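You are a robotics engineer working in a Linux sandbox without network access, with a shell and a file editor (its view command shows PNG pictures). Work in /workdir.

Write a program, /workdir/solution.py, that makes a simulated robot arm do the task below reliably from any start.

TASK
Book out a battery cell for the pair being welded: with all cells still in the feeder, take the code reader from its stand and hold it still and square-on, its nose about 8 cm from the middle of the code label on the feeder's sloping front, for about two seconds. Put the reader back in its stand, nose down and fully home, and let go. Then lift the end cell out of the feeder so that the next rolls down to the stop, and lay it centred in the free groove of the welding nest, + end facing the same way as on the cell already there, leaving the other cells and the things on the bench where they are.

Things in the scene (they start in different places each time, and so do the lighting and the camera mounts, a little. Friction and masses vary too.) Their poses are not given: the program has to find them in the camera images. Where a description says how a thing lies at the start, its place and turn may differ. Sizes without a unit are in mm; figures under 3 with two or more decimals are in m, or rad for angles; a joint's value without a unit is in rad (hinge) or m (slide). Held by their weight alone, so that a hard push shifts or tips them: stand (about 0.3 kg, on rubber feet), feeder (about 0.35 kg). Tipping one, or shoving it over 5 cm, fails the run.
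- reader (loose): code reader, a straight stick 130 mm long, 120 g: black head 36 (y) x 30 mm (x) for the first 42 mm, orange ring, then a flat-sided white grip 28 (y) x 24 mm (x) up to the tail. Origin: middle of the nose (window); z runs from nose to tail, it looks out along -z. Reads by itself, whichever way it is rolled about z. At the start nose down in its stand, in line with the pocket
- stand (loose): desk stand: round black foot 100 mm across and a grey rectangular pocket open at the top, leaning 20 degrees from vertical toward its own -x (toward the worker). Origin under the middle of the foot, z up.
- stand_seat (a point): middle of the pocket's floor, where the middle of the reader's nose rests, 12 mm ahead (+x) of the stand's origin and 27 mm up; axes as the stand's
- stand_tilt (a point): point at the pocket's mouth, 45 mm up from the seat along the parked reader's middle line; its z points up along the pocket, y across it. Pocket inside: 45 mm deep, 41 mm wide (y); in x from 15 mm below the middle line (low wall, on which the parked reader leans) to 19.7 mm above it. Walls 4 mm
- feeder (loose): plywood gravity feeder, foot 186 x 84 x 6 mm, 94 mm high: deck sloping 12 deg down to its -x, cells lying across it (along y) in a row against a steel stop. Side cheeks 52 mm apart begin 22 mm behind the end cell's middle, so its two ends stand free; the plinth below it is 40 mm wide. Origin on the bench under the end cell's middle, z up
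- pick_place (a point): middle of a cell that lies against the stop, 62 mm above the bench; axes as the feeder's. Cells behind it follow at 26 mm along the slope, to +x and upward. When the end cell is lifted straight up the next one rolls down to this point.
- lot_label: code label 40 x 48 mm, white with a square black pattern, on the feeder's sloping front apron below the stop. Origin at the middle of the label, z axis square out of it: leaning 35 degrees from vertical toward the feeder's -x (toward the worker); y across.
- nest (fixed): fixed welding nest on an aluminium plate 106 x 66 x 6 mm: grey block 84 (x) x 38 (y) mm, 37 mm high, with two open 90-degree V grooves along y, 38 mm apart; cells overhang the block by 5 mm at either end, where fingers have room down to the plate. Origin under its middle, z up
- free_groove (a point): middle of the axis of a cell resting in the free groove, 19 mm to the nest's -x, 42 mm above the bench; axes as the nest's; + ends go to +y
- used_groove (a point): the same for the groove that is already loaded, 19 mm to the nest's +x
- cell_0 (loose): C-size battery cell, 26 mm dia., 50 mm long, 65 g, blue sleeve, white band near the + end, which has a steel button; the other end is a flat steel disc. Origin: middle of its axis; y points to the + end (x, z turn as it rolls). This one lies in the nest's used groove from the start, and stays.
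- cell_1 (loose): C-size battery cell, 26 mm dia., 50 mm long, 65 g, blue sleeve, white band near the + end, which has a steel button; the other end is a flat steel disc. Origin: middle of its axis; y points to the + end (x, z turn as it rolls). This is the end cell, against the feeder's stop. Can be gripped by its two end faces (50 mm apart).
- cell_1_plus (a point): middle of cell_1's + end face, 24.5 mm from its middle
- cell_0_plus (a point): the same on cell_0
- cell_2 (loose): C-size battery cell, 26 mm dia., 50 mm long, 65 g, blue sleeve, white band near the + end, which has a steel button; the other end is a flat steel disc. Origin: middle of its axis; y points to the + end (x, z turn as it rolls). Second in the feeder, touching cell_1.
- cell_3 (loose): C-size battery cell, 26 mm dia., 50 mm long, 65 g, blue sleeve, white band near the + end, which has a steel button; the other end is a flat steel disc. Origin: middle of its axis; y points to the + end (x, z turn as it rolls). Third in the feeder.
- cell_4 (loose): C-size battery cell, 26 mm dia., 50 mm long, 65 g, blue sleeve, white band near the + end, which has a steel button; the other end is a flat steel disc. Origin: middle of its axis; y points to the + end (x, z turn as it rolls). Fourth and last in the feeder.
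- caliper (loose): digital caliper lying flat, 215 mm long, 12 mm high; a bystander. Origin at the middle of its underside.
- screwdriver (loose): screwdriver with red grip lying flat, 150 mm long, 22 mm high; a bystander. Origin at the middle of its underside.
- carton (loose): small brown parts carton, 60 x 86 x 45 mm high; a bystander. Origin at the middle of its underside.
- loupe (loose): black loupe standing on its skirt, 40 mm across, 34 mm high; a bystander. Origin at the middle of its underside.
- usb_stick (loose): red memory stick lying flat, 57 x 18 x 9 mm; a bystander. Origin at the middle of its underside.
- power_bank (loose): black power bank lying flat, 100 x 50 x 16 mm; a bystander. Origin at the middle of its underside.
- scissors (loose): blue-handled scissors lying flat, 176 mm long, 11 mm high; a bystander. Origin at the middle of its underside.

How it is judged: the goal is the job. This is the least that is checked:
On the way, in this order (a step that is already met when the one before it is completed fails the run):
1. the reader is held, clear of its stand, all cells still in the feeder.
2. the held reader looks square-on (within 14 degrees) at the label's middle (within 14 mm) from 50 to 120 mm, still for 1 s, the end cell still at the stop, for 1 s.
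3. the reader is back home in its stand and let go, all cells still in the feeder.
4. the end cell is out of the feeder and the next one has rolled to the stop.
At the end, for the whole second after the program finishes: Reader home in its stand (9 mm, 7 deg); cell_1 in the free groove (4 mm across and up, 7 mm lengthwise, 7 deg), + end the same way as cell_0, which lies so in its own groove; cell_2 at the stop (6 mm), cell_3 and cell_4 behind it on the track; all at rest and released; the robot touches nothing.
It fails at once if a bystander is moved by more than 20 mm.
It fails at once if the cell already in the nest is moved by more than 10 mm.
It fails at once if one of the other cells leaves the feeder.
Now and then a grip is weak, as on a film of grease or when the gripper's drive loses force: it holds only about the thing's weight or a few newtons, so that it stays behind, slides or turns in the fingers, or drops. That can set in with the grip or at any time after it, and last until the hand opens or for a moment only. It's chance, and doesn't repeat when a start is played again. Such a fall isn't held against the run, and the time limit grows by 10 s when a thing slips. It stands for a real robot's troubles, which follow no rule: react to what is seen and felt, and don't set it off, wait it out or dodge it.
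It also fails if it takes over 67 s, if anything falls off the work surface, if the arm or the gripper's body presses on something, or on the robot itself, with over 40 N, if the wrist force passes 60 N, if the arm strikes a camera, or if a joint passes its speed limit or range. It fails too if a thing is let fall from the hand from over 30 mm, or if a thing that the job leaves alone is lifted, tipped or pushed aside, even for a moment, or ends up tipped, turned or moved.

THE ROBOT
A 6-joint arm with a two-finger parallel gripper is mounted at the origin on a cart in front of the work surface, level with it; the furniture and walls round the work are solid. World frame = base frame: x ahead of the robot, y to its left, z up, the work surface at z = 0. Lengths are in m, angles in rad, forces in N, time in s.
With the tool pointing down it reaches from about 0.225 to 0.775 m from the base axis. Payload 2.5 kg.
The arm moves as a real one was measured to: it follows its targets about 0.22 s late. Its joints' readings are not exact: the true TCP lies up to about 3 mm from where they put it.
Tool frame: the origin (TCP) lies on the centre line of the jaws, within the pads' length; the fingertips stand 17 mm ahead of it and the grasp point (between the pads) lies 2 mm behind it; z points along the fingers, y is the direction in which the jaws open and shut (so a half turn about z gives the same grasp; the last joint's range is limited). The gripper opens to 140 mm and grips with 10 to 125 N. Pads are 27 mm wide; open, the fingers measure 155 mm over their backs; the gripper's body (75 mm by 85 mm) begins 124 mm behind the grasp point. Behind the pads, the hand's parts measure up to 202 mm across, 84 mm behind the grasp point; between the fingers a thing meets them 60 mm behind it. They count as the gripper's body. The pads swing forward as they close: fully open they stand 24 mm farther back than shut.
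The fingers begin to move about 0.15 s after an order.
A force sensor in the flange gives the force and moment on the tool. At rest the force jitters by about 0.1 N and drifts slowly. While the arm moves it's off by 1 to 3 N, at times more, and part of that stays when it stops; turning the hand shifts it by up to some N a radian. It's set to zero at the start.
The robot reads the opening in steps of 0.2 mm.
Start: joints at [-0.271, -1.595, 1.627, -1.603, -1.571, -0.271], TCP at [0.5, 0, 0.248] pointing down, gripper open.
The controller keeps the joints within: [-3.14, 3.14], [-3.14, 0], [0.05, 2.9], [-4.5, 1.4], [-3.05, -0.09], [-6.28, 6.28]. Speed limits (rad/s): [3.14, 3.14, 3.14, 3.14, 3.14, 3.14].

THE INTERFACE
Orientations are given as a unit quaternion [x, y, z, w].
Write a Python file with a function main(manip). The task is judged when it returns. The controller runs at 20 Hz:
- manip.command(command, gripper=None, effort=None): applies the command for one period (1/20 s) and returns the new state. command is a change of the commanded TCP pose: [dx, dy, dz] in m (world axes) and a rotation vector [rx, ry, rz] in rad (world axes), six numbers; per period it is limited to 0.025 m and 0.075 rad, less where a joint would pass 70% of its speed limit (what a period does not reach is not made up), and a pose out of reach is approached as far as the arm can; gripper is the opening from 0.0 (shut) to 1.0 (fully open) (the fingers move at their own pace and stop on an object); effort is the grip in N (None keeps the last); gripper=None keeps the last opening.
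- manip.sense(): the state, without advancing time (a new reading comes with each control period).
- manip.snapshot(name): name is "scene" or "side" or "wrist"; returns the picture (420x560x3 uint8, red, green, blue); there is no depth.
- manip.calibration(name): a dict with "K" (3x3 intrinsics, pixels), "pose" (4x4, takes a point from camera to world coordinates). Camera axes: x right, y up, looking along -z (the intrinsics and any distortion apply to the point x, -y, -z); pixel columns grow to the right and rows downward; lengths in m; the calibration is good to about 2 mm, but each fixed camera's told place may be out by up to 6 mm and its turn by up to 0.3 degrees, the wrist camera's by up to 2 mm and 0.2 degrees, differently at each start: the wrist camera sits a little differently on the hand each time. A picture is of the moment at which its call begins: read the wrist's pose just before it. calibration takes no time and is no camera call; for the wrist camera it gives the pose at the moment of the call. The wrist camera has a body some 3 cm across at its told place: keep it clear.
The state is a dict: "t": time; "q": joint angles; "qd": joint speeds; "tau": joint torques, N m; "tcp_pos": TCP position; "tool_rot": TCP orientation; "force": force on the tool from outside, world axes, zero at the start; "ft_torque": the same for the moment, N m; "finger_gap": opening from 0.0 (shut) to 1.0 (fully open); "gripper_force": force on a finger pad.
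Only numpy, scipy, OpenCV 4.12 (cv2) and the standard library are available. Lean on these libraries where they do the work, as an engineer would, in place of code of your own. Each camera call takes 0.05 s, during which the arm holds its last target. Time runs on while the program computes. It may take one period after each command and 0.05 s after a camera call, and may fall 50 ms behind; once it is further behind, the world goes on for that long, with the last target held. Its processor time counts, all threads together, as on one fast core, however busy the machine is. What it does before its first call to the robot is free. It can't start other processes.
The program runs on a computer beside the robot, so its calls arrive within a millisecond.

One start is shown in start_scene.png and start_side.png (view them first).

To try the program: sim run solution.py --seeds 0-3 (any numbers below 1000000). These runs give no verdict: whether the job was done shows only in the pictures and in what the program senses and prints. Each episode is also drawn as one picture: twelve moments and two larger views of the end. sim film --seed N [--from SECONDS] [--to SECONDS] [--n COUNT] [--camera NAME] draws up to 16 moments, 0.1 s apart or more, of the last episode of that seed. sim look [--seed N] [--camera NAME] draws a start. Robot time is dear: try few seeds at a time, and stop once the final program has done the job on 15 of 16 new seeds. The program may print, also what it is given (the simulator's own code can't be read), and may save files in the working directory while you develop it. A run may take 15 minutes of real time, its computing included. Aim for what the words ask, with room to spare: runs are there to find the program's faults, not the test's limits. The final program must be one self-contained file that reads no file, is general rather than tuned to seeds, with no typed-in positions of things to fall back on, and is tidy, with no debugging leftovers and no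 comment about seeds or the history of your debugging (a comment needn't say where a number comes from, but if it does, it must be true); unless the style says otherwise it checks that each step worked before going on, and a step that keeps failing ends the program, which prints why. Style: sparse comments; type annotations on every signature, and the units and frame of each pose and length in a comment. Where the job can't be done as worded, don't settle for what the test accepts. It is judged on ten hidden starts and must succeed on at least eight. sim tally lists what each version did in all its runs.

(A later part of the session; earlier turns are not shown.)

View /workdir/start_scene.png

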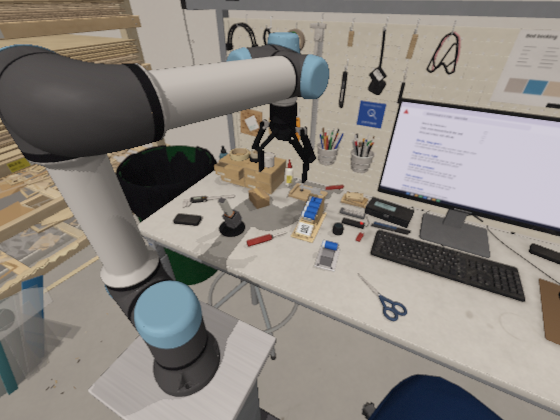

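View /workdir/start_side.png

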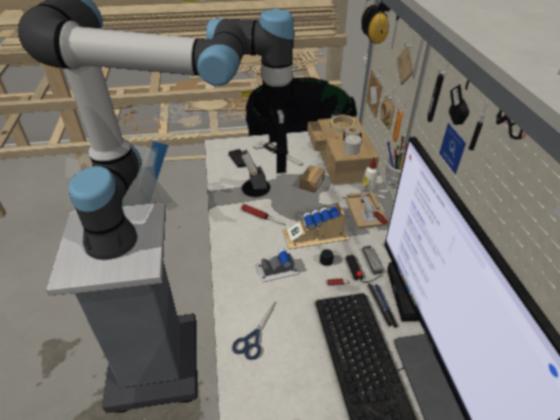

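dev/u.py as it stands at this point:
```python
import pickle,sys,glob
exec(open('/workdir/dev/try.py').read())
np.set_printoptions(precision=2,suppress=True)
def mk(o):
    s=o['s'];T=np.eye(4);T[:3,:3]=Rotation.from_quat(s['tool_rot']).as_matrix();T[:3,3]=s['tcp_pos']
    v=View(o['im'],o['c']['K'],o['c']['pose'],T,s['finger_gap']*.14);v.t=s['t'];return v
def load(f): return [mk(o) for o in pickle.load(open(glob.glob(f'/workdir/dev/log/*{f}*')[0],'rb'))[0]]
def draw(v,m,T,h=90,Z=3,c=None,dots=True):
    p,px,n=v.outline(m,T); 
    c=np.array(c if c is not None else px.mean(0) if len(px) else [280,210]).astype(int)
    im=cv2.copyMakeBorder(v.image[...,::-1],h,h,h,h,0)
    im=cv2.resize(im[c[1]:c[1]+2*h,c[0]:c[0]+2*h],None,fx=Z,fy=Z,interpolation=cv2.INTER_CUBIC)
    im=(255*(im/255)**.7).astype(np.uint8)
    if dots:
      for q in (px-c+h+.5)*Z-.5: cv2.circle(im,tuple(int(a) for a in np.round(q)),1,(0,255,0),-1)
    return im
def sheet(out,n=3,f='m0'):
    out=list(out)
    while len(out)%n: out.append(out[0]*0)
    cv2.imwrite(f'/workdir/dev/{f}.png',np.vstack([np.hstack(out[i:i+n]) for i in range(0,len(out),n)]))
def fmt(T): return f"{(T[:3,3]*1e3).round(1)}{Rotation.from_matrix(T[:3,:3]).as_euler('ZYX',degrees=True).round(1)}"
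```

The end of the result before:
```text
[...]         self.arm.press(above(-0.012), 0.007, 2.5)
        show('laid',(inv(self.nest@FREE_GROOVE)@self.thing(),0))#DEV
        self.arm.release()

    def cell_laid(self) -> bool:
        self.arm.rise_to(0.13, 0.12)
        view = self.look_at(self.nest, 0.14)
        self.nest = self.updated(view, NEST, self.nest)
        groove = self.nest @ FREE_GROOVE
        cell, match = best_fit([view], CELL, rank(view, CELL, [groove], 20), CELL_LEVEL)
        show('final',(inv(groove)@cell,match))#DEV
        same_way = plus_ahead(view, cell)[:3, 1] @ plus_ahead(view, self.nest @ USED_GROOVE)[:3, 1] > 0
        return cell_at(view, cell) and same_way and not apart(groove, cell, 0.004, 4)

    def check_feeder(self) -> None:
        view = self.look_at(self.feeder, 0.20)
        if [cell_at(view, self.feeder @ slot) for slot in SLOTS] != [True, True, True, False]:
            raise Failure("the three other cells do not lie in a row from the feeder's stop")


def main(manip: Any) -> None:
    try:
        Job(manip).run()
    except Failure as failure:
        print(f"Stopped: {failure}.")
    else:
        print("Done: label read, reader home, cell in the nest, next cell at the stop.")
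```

```bash
cd /workdir; cat dev/inj_E.txt | cut -c1-250; ls -t dev/t*.py | head -3; cat $(ls -t dev/t[0-9]*.py | head -1); cat dev/ed.py; python3 - <<'E'
exec(open('dev/u.py').read())
for l in ('4a19','b07c','f10d'):
    vs=load(l); print(l,[(i,round(v.t,1)) for i,v in enumerate(vs)][24:])
E
```

```text
seed 21: stopped at 67.00 s: out of time (67.0 s, 2.07 s of it while the program computed)
  peaks (forces smoothed over 0.04 s; joint_speed as a share of its limit): {'wrist_N': 13.96, 'joint_speed': 0.45}
  printed:
    dev/log/22092_4a19.pkl
    survey [ 491.9 -183.9    0. ][7.5 0.  0. ] 0.46 [590.1 -45.7  -0. ][-11.2   0.    0. ] 0.55 [483.7 200.3   0. ][-10.3   0.    0. ] 0.64
    nest [ 491.8 -183.9   -0. ][7.7 0.  0. ] 0.48
    feeder [590.4 -45.9   0. ][-11.1   0.    0. ] 0.56
    stand [485.3 199.8  -0. ][-10.4   0.    0. ] 0.66
    updated [-0.  0.  0.][0.1 0.  0. ] 0.63
    parked [-0.4 -0.   0.2][ 0.   0.2 -0. ] 0.59
    take [28.8  1.7 78.8][   0.   20. -180.] 0.57 t=9.5 f=29.6
    updated [ 1.3  0.3 -0. ][0.2 0.  0. ] 0.57
    read [-1.3  0.1 80.7][-0.2  0.  -0.1] 0.00 t=15.3
    updated [ 0.3  0.2 -0. ][-0.2  0.   0. ] 0.63
    nose [0.1 0.  0.3][0. 0. 0.] 1.00
    updated [-0.4 -0.3  0. ][0.1 0.  0. ] 0.63
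    parked [-0.2  0.   0.5][ 0.  -0.5  0. ] 0.60
    updated [-1.  -0.3  0. ][-0.1  0.   0. ] 0.50
    take [4.7 1.3 5.1][  0.  -0. 180.] 0.57 t=29.4 f=30.0
    near [6.1 1.2 2.7][  0.  -0. 180.] 0.64
    INJECT 30.5667
    near [4.2 0.3 7.5][ -0.  -0. 180.] 0.29
    refit [12.9  0.3 26.6][  0.  -0. 180.] 0.62 [12.9  0.3 26.3][  0.  -0. 180.] 0.62 [14.6  0.3 17.3][  0.  -0. 180.] 0.59 [14.7  0.3 16.7][  0.  -0. 180.] 0.59 [12.3  0.3  7.8][ -0.  -0. 180.] 0.40
    The thing moved in the fingers by 31.2 s.
    Setback at 31.5 s: the thing slipped out of the hand
    updated [-0.7 -0.1  0. ][0.1 0.  0. ] 0.39
    spot [624.1 -52.9  87.6][-10.   -0.    1.1] 0.51
    tri [0. 0. 0.][0. 0. 0.] 0.00 [15.8  0.4 10. ][0. 0. 0.] 0.00
    spot [598.2 -57.5  80.7][-11.    0.    0.2] 0.58
    tri [622.8 -53.1  77.5][-9.3 -0.1  3.9] 0.48 [622.3 -52.2  70.2][-9.8 -0.   4. ] 0.37
    tri [0. 0. 0.][0. 0. 0.] 0.00 [15.8  0.4 10. ][0. 0. 0.] 0.00
    spot [598.3 -57.   85.6][-10.2  -0.    2.5] 0.55
    tri [622.8 -53.1  78. ][-8.8 -0.1  3.7] 0.47 [622.6 -52.3  71.2][-9.  -0.1  3.5] 0.37
    tri [625.3 -51.7  90.6][-11.1  -0.   -5.4] 0.45 [625.  -52.1  89.9][-10.7   0.   -8.7] 0.39
    Setback at 52.0 s: poor grip: 27 N on 18 mm, where 48 mm were expected
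    updated [  4.1 -11.9   0. ][0.2 0.  0. ] 0.23
    spot [623.6 -72.3  86.8][-12.5   0.   -0.6] 0.46
    tri [622.2 -73.5  79.8][-7.7 -0.   1.5] 0.49 [622.9 -73.7  83.1][-7.  -0.1  4.7] 0.41
    Setback at 60.3 s: poor grip: 29 N on 58 mm, where 48 mm were expected
    updated [  4.2 -11.9   0. ][-0.  0.  0.] 0.23
    spot [624.8 -72.4  88. ][-11.9  -0.   -0.1] 0.43
    tri [597.7 -74.9  93.5][-7.2  0.1  2.1] 0.59 [597.6 -74.3  88. ][-7.1  0.1  0.6] 0.57
seed 21 drawn, picture: /workdir/pics/film_36_21.png
1 run
dev/t9.py
dev/try.py
dev/things.py
from u import *
V=load('4a19');fe=find_feeder(V[2])[0]
out=[]
for v in [v for v in V if v.t>31]:
    im=draw(v,CELL,fe@SLOTS[1],h=90,dots=False);cv2.putText(im,f'{v.t:.1f}',(5,25),0,.8,(0,255,0),2);out.append(im)
sheet(out[:16],4)
def sub(s,a,b):
    assert a in s,a
    return s.replace(a,b)
def between(s,a,b,new):
    i=s.index(a);j=s.index(b,i);return s[:i]+new+s[j:]
def rd(n): return open(f'/workdir/dev/{n}.py').read()
def wr(n,s): open(f'/workdir/dev/{n}.py','w').write(s)
4a19 [(24, 18.6), (25, 22.6), (26, 24.3), (27, 26.1), (28, 29.4), (29, 30.1), (30, 31.2), (31, 33.0), (32, 34.3), (33, 35.3), (34, 37.0), (35, 38.5), (36, 39.5), (37, 40.3), (38, 41.4), (39, 43.1), (40, 44.8), (41, 45.8), (42, 46.7), (43, 47.7), (44, 53.9), (45, 55.1), (46, 56.2), (47, 62.2), (48, 63.4), (49, 64.5)]
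b07c [(24, 18.8), (25, 22.7), (26, 24.5), (27, 26.3), (28, 29.6), (29, 30.2), (30, 31.4), (31, 33.1), (32, 34.8), (33, 36.2), (34, 37.2)]
f10d [(24, 27.5), (25, 31.4), (26, 33.2), (27, 35.0), (28, 38.2), (29, 38.9), (30, 40.0), (31, 43.9), (32, 45.5), (33, 47.1), (34, 48.1), (35, 53.0), (36, 57.3), (37, 61.2), (38, 62.7)]
```

```bash
cd /workdir; cat > dev/t10.py <<'E'
from u import *
import os,time
def perched(view,fe):
    out=[]
    for slot in SLOTS[:2]:
        perch=fe@slot@pose(0.008,0,0.025)
        starts=[perch@pose(y=y,yaw=h) for y in np.arange(-0.024,0.025,0.004) for h in (0,np.pi)]
        starts=[s for s in starts if whole_cell_at(view,s)]
        f,m=best_fit([view],CELL,starts,np.array([2,4,1,20,0,20])*MM)
        out.append(f"{fmt(inv(perch)@f) if m else ''} {m:.2f}")
    return out
def row(view,fe):
    return [round(refine([view],CELL,plus_ahead(view,fe@s),np.array([2,3,.3,0,0,0])*MM)[1],2) for s in SLOTS[:3]]
for l,idx in (('4a19',(31,)),('b07c',(31,)),('f10d',(31,32,38))):
    V=load(l)
    fe=max((find_feeder(v) for v in V[:5]),key=lambda f:f[1])[0]
    for i in idx:
        v=V[i];t=time.time();print(l,i,v.tool[:3,3],perched(v,fe),row(v,fe),time.time()-t)
logs=sorted(glob.glob('dev/log/*.pkl'),key=os.path.getmtime)[-25:]
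for l in logs:
    V=load(os.path.basename(l))
    fe=max((find_feeder(v) for v in V[:5]),key=lambda f:f[1])[0]
    for i,v in enumerate(V):
        if v.t>20 and v.gap>.08 and norm(v.tool[:2,3]-fe[:2,3])<.04:
            print(l,i,round(v.t,1),round(v.tool[2,3],2),perched(v,fe),row(v,fe))
E
python3 dev/t10.py
```

```text
4a19 31 [ 0.57 -0.05  0.15] ['[ 0.5 -9.6  0.1][ 0.4 -0.   0. ] 0.69', '[ 1.5 -0.7 -0. ][ 0.2 -0.   0.1] 0.46'] [0.46, 0.49, 0.62] 0.1957097053527832
b07c 31 [ 0.57 -0.05  0.15] ['[-2.6 -1.4  0.1][-0.5 -0.  -0.1] 0.46', '[-1.2 -1.7  0. ][ 0.1  0.  -0.1] 0.34'] [0.54, 0.35, 0.28] 0.12790822982788086
f10d 31 [ 0.53 -0.06  0.15] ['[-2.6 -0.7  0.1][ 0.  -0.   0.1] 0.42', '[ 0.1 -0.4 -0. ][ 0.1 -0.   0.1] 0.37'] [0.55, 0.68, 0.65] 0.15475249290466309
f10d 32 [ 0.46 -0.02  0.45] ['[ 0.4  1.8 -0. ][-0.1  0.   0. ] 0.47', '[0.5 1.4 0. ][-0.1 -0.  -0.1] 0.45'] [0.57, 0.66, 0.65] 0.15624570846557617
f10d 38 [ 0.53 -0.06  0.2 ] ['[-3.6 -0.6  0.1][ 0.2 -0.   0.1] 0.51', '[-0.2 -0.4  0. ][ 0.  -0.   0.1] 0.38'] [0.55, 0.68, 0.68] 0.16365694999694824
dev/log/20757_b97e.pkl 23 26.6 0.15 ['[-1.9 -0.5  0.1][ 0.2 -0.   0.1] 0.46', '[-2.2 -0.5  0. ][ 0.  -0.   0.1] 0.45'] [0.58, 0.68, 0.69]
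dev/log/20757_b97e.pkl 29 38.9 0.2 ['[-3.6 -0.7  0.1][ 0.2 -0.   0.1] 0.50', '[-0.3 -0.5  0. ][-0.   0.   0.1] 0.38'] [0.54, 0.68, 0.68]
dev/log/20757_8a98.pkl 23 24.6 0.15 ['[-2.4 -0.6  0.1][ 0.2 -0.   0.1] 0.45', '[ 0.2 -0.5 -0. ][ 0.  -0.   0.1] 0.39'] [0.61, 0.55, 0.64]
dev/log/20757_8a98.pkl 29 37.2 0.2 ['[-0.7 -0.4 -0. ][ 0.  -0.   0.1] 0.34', '[ 0.1 -0.4 -0. ][ 0.  -0.   0.1] 0.40'] [0.56, 0.58, 0.61]
dev/log/20757_c59d.pkl 23 25.6 0.15 ['[-1.4 -0.9  0. ][-0.   0.   0.1] 0.44', '[-1.6 -0.8  0. ][ 0.1 -0.   0. ] 0.42'] [0.54, 0.62, 0.65]
dev/log/20757_c59d.pkl 29 38.0 0.2 ['[-3.1 -0.8  0.1][ 0.1 -0.   0.1] 0.48', '[-0.2 -0.7  0. ][ 0.1 -0.   0.1] 0.36'] [0.62, 0.64, 0.63]
dev/log/20854_e53a.pkl 23 26.0 0.15 ['[-2.3 -0.4  0.1][ 0.  -0.   0.1] 0.43', '[-0.1 -0.4 -0. ][ 0.1 -0.   0.1] 0.37'] [0.66, 0.68, 0.7]
dev/log/20854_e53a.pkl 29 38.8 0.2 ['[-0.1 -0.3 -0. ][ 0.  -0.   0.1] 0.34', '[-0.2 -0.3 -0. ][ 0.  -0.   0.1] 0.36'] [0.63, 0.68, 0.68]
dev/log/20857_a92c.pkl 23 24.7 0.15 ['[-2.4 -0.4  0.1][ 0. -0.  0.] 0.45', '[ 0.2 -0.4 -0. ][ 0.1 -0.   0.1] 0.37'] [0.68, 0.62, 0.69]
dev/log/20857_a92c.pkl 29 37.3 0.2 ['[-0.1 -0.2 -0. ][ 0.  -0.   0.1] 0.34', '[-0.3 -0.3 -0. ][ 0.  -0.   0.1] 0.39'] [0.68, 0.65, 0.63]
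dev/log/20858_b72a.pkl 23 26.7 0.15 ['[-1.5 -0.7  0.1][ 0. -0.  0.] 0.46', '[-1.6 -0.6  0.1][ 0.1 -0.   0. ] 0.46'] [0.6, 0.64, 0.63]
dev/log/20858_b72a.pkl 29 40.8 0.2 ['[-3.4 -0.5  0.1][ 0.1 -0.   0. ] 0.52', '[-0.4 -0.5  0. ][-0.   0.   0.1] 0.38'] [0.59, 0.65, 0.63]
dev/log/20853_3c02.pkl 27 34.2 0.15 ['[-2.4 -0.6  0.1][ 0.1 -0.   0.1] 0.46', '[ 0.  -0.5 -0. ][ 0.1 -0.   0.1] 0.35'] [0.59, 0.61, 0.64]
dev/log/20853_3c02.pkl 33 47.9 0.2 ['[-0.1 -0.3 -0. ][ 0.  -0.   0.1] 0.32', '[-0.4 -0.3 -0. ][ 0.1 -0.   0.1] 0.35'] [0.69, 0.65, 0.6]
dev/log/21006_97e3.pkl 12 20.1 0.45 ['[-3.5  0.   0. ][-0.  -0.  -0.1] 0.50', '[-2.7 -0.1 -0. ][ 0.1  0.  -0.1] 0.45'] [0.55, 0.62, 0.64]
dev/log/21006_f10d.pkl 27 35.0 0.15 ['[-2.  -0.5  0.1][ 0.2 -0.   0.1] 0.46', '[ 0.4 -0.4 -0. ][ 0.1 -0.   0.1] 0.41'] [0.61, 0.67, 0.7]
dev/log/21006_f10d.pkl 31 43.9 0.15 ['[-2.6 -0.7  0.1][ 0.  -0.   0.1] 0.42', '[ 0.1 -0.4 -0. ][ 0.1 -0.   0.1] 0.37'] [0.55, 0.68, 0.65]
dev/log/21006_f10d.pkl 38 62.7 0.2 ['[-3.6 -0.6  0.1][ 0.2 -0.   0.1] 0.51', '[-0.2 -0.4  0. ][ 0.  -0.   0.1] 0.38'] [0.55, 0.68, 0.68]
dev/log/21394_b07c.pkl 27 26.3 0.15 ['[-2.3 -0.4  0.1][ 0.  -0.   0.1] 0.45', '[-0.3 -0.3 -0. ][ 0.  -0.   0.1] 0.40'] [0.65, 0.67, 0.7]
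dev/log/21394_b07c.pkl 31 33.1 0.15 ['[-2.6 -1.4  0.1][-0.5 -0.  -0.1] 0.46', '[-1.2 -1.7  0. ][ 0.1  0.  -0.1] 0.34'] [0.54, 0.35, 0.28]
dev/log/21394_b07c.pkl 33 36.2 0.21 [' 0.00', '[-1.5 -1.3  0. ][-0. -0. -0.] 0.38'] [0.51, 0.36, 0.31]
dev/log/21394_96ef.pkl 29 34.5 0.15 ['[-1.4 -0.9  0. ][ 0.1 -0.   0.1] 0.45', '[-1.6 -0.9  0. ][ 0.1 -0.   0.1] 0.44'] [0.59, 0.62, 0.66]
dev/log/21394_96ef.pkl 35 47.6 0.2 ['[-3.1 -0.8  0.1][ 0.1 -0.   0.1] 0.47', '[ 0.1 -0.6 -0. ][ 0.1 -0.   0.1] 0.38'] [0.62, 0.65, 0.63]
dev/log/21394_6281.pkl 37 45.2 0.15 ['[-2.4 -0.3  0.1][-0.1  0.   0. ] 0.45', '[ 0.1 -0.3 -0. ][ 0.1 -0.   0.1] 0.40'] [0.68, 0.63, 0.69]
dev/log/21394_6281.pkl 43 57.8 0.2 ['[-0.  -0.3 -0. ][ 0.1 -0.   0.1] 0.35', '[-0.4 -0.2 -0. ][ 0.  -0.   0.1] 0.41'] [0.69, 0.66, 0.62]
dev/log/21677_a5fb.pkl 33 34.6 0.15 ['[-2.3 -0.4  0.1][ 0. -0.  0.] 0.45', '[ 0.1 -0.4 -0. ][ 0.1 -0.   0.1] 0.39'] [0.69, 0.63, 0.69]
dev/log/21677_a5fb.pkl 39 47.2 0.2 ['[ 0.3 -0.3 -0. ][ 0.  -0.   0.1] 0.35', '[-0.8 -0.3  0. ][ 0.  -0.   0.1] 0.39'] [0.68, 0.66, 0.63]
dev/log/21677_c1fe.pkl 42 40.6 0.15 ['[-2.4 -0.7  0.1][ 0.2 -0.   0.1] 0.45', '[ 0.1 -0.6 -0. ][ 0.1 -0.   0.1] 0.39'] [0.6, 0.56, 0.64]
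dev/log/21677_c1fe.pkl 48 53.5 0.2 ['[-0.7 -0.5 -0. ][ 0.  -0.   0.1] 0.37', '[-0.  -0.4 -0. ][ 0.  -0.   0.1] 0.40'] [0.55, 0.58, 0.61]
dev/log/21873_f14f.pkl 26 26.4 0.15 ['[-2.3 -0.4  0.1][ 0. -0.  0.] 0.44', '[ 0.2 -0.3 -0. ][ 0.1 -0.   0.1] 0.39'] [0.67, 0.67, 0.7]
dev/log/21873_f14f.pkl 32 40.7 0.2 ['[ 0.2 -0.2 -0. ][ 0.1 -0.   0.1] 0.33', '[ 0.  -0.3 -0. ][ 0.  -0.   0.1] 0.38'] [0.64, 0.68, 0.68]
dev/log/21873_0ceb.pkl 33 39.5 0.15 ['[-1.3 -1.4  0.1][-0.1  0.   0.1] 0.44', '[ 0.4 -1.6 -0. ][ 0. -0.  0.] 0.41'] [0.54, 0.47, 0.59]
dev/log/21873_0ceb.pkl 39 53.7 0.2 ['[-2.8 -1.6  0.1][ 0. -0.  0.] 0.41', '[-0.3 -1.4 -0. ][-0.   0.   0.1] 0.40'] [0.51, 0.5, 0.57]
dev/log/21873_5b8e.pkl 39 56.4 0.15 ['[-1.5 -0.7  0.1][ 0.1 -0.   0. ] 0.47', '[-1.6 -0.7  0.1][ 0.1 -0.   0. ] 0.45'] [0.59, 0.64, 0.63]
dev/log/22092_ecfd.pkl 36 47.0 0.15 ['[-2.4 -0.6  0.1][ 0.1 -0.   0.1] 0.46', '[-0.1 -0.5 -0. ][ 0.1 -0.   0.1] 0.35'] [0.59, 0.61, 0.63]
dev/log/22092_ecfd.pkl 42 60.7 0.2 ['[-0.2 -0.3 -0. ][ 0.1 -0.   0.2] 0.31', '[-0.3 -0.3 -0. ][ 0.  -0.   0.1] 0.35'] [0.68, 0.65, 0.61]
dev/log/22092_4a19.pkl 27 26.1 0.15 ['[-2.3 -0.4  0.1][ 0.  -0.   0.1] 0.45', '[-0.  -0.3 -0. ][ 0.1 -0.   0.1] 0.38'] [0.66, 0.67, 0.7]
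dev/log/22092_4a19.pkl 31 33.0 0.15 ['[ 0.5 -9.6  0.1][ 0.4 -0.   0. ] 0.69', '[ 1.5 -0.7 -0. ][ 0.2 -0.   0.1] 0.46'] [0.46, 0.49, 0.62]
dev/log/22092_4a19.pkl 44 53.9 0.15 ['[  2.  -23.7  -0.1][-0.2  0.   0. ] 0.28', '[  0.1 -19.6  -0. ][-0.3 -0.  -0.1] 0.33'] [0.22, 0.18, 0.24]
dev/log/22092_4a19.pkl 45 55.1 0.21 ['[  2.1 -26.7   0. ][ 0.1 -0.   0. ] 0.42', '[ -0.5 -16.   -0. ][ 0.1  0.  -0. ] 0.29'] [0.19, 0.21, 0.23]
dev/log/22092_4a19.pkl 47 62.2 0.15 ['[  2.  -23.7  -0.1][-0.2  0.   0.1] 0.27', '[ -0.7 -19.5  -0. ][-0.4 -0.  -0.1] 0.36'] [0.23, 0.18, 0.23]
dev/log/22092_4a19.pkl 48 63.4 0.21 ['[  1.2 -24.4  -0. ][ 0.1 -0.   0.2] 0.27', '[ -0.7 -15.9  -0. ][ 0.4  0.  -0. ] 0.32'] [0.19, 0.21, 0.22]
```

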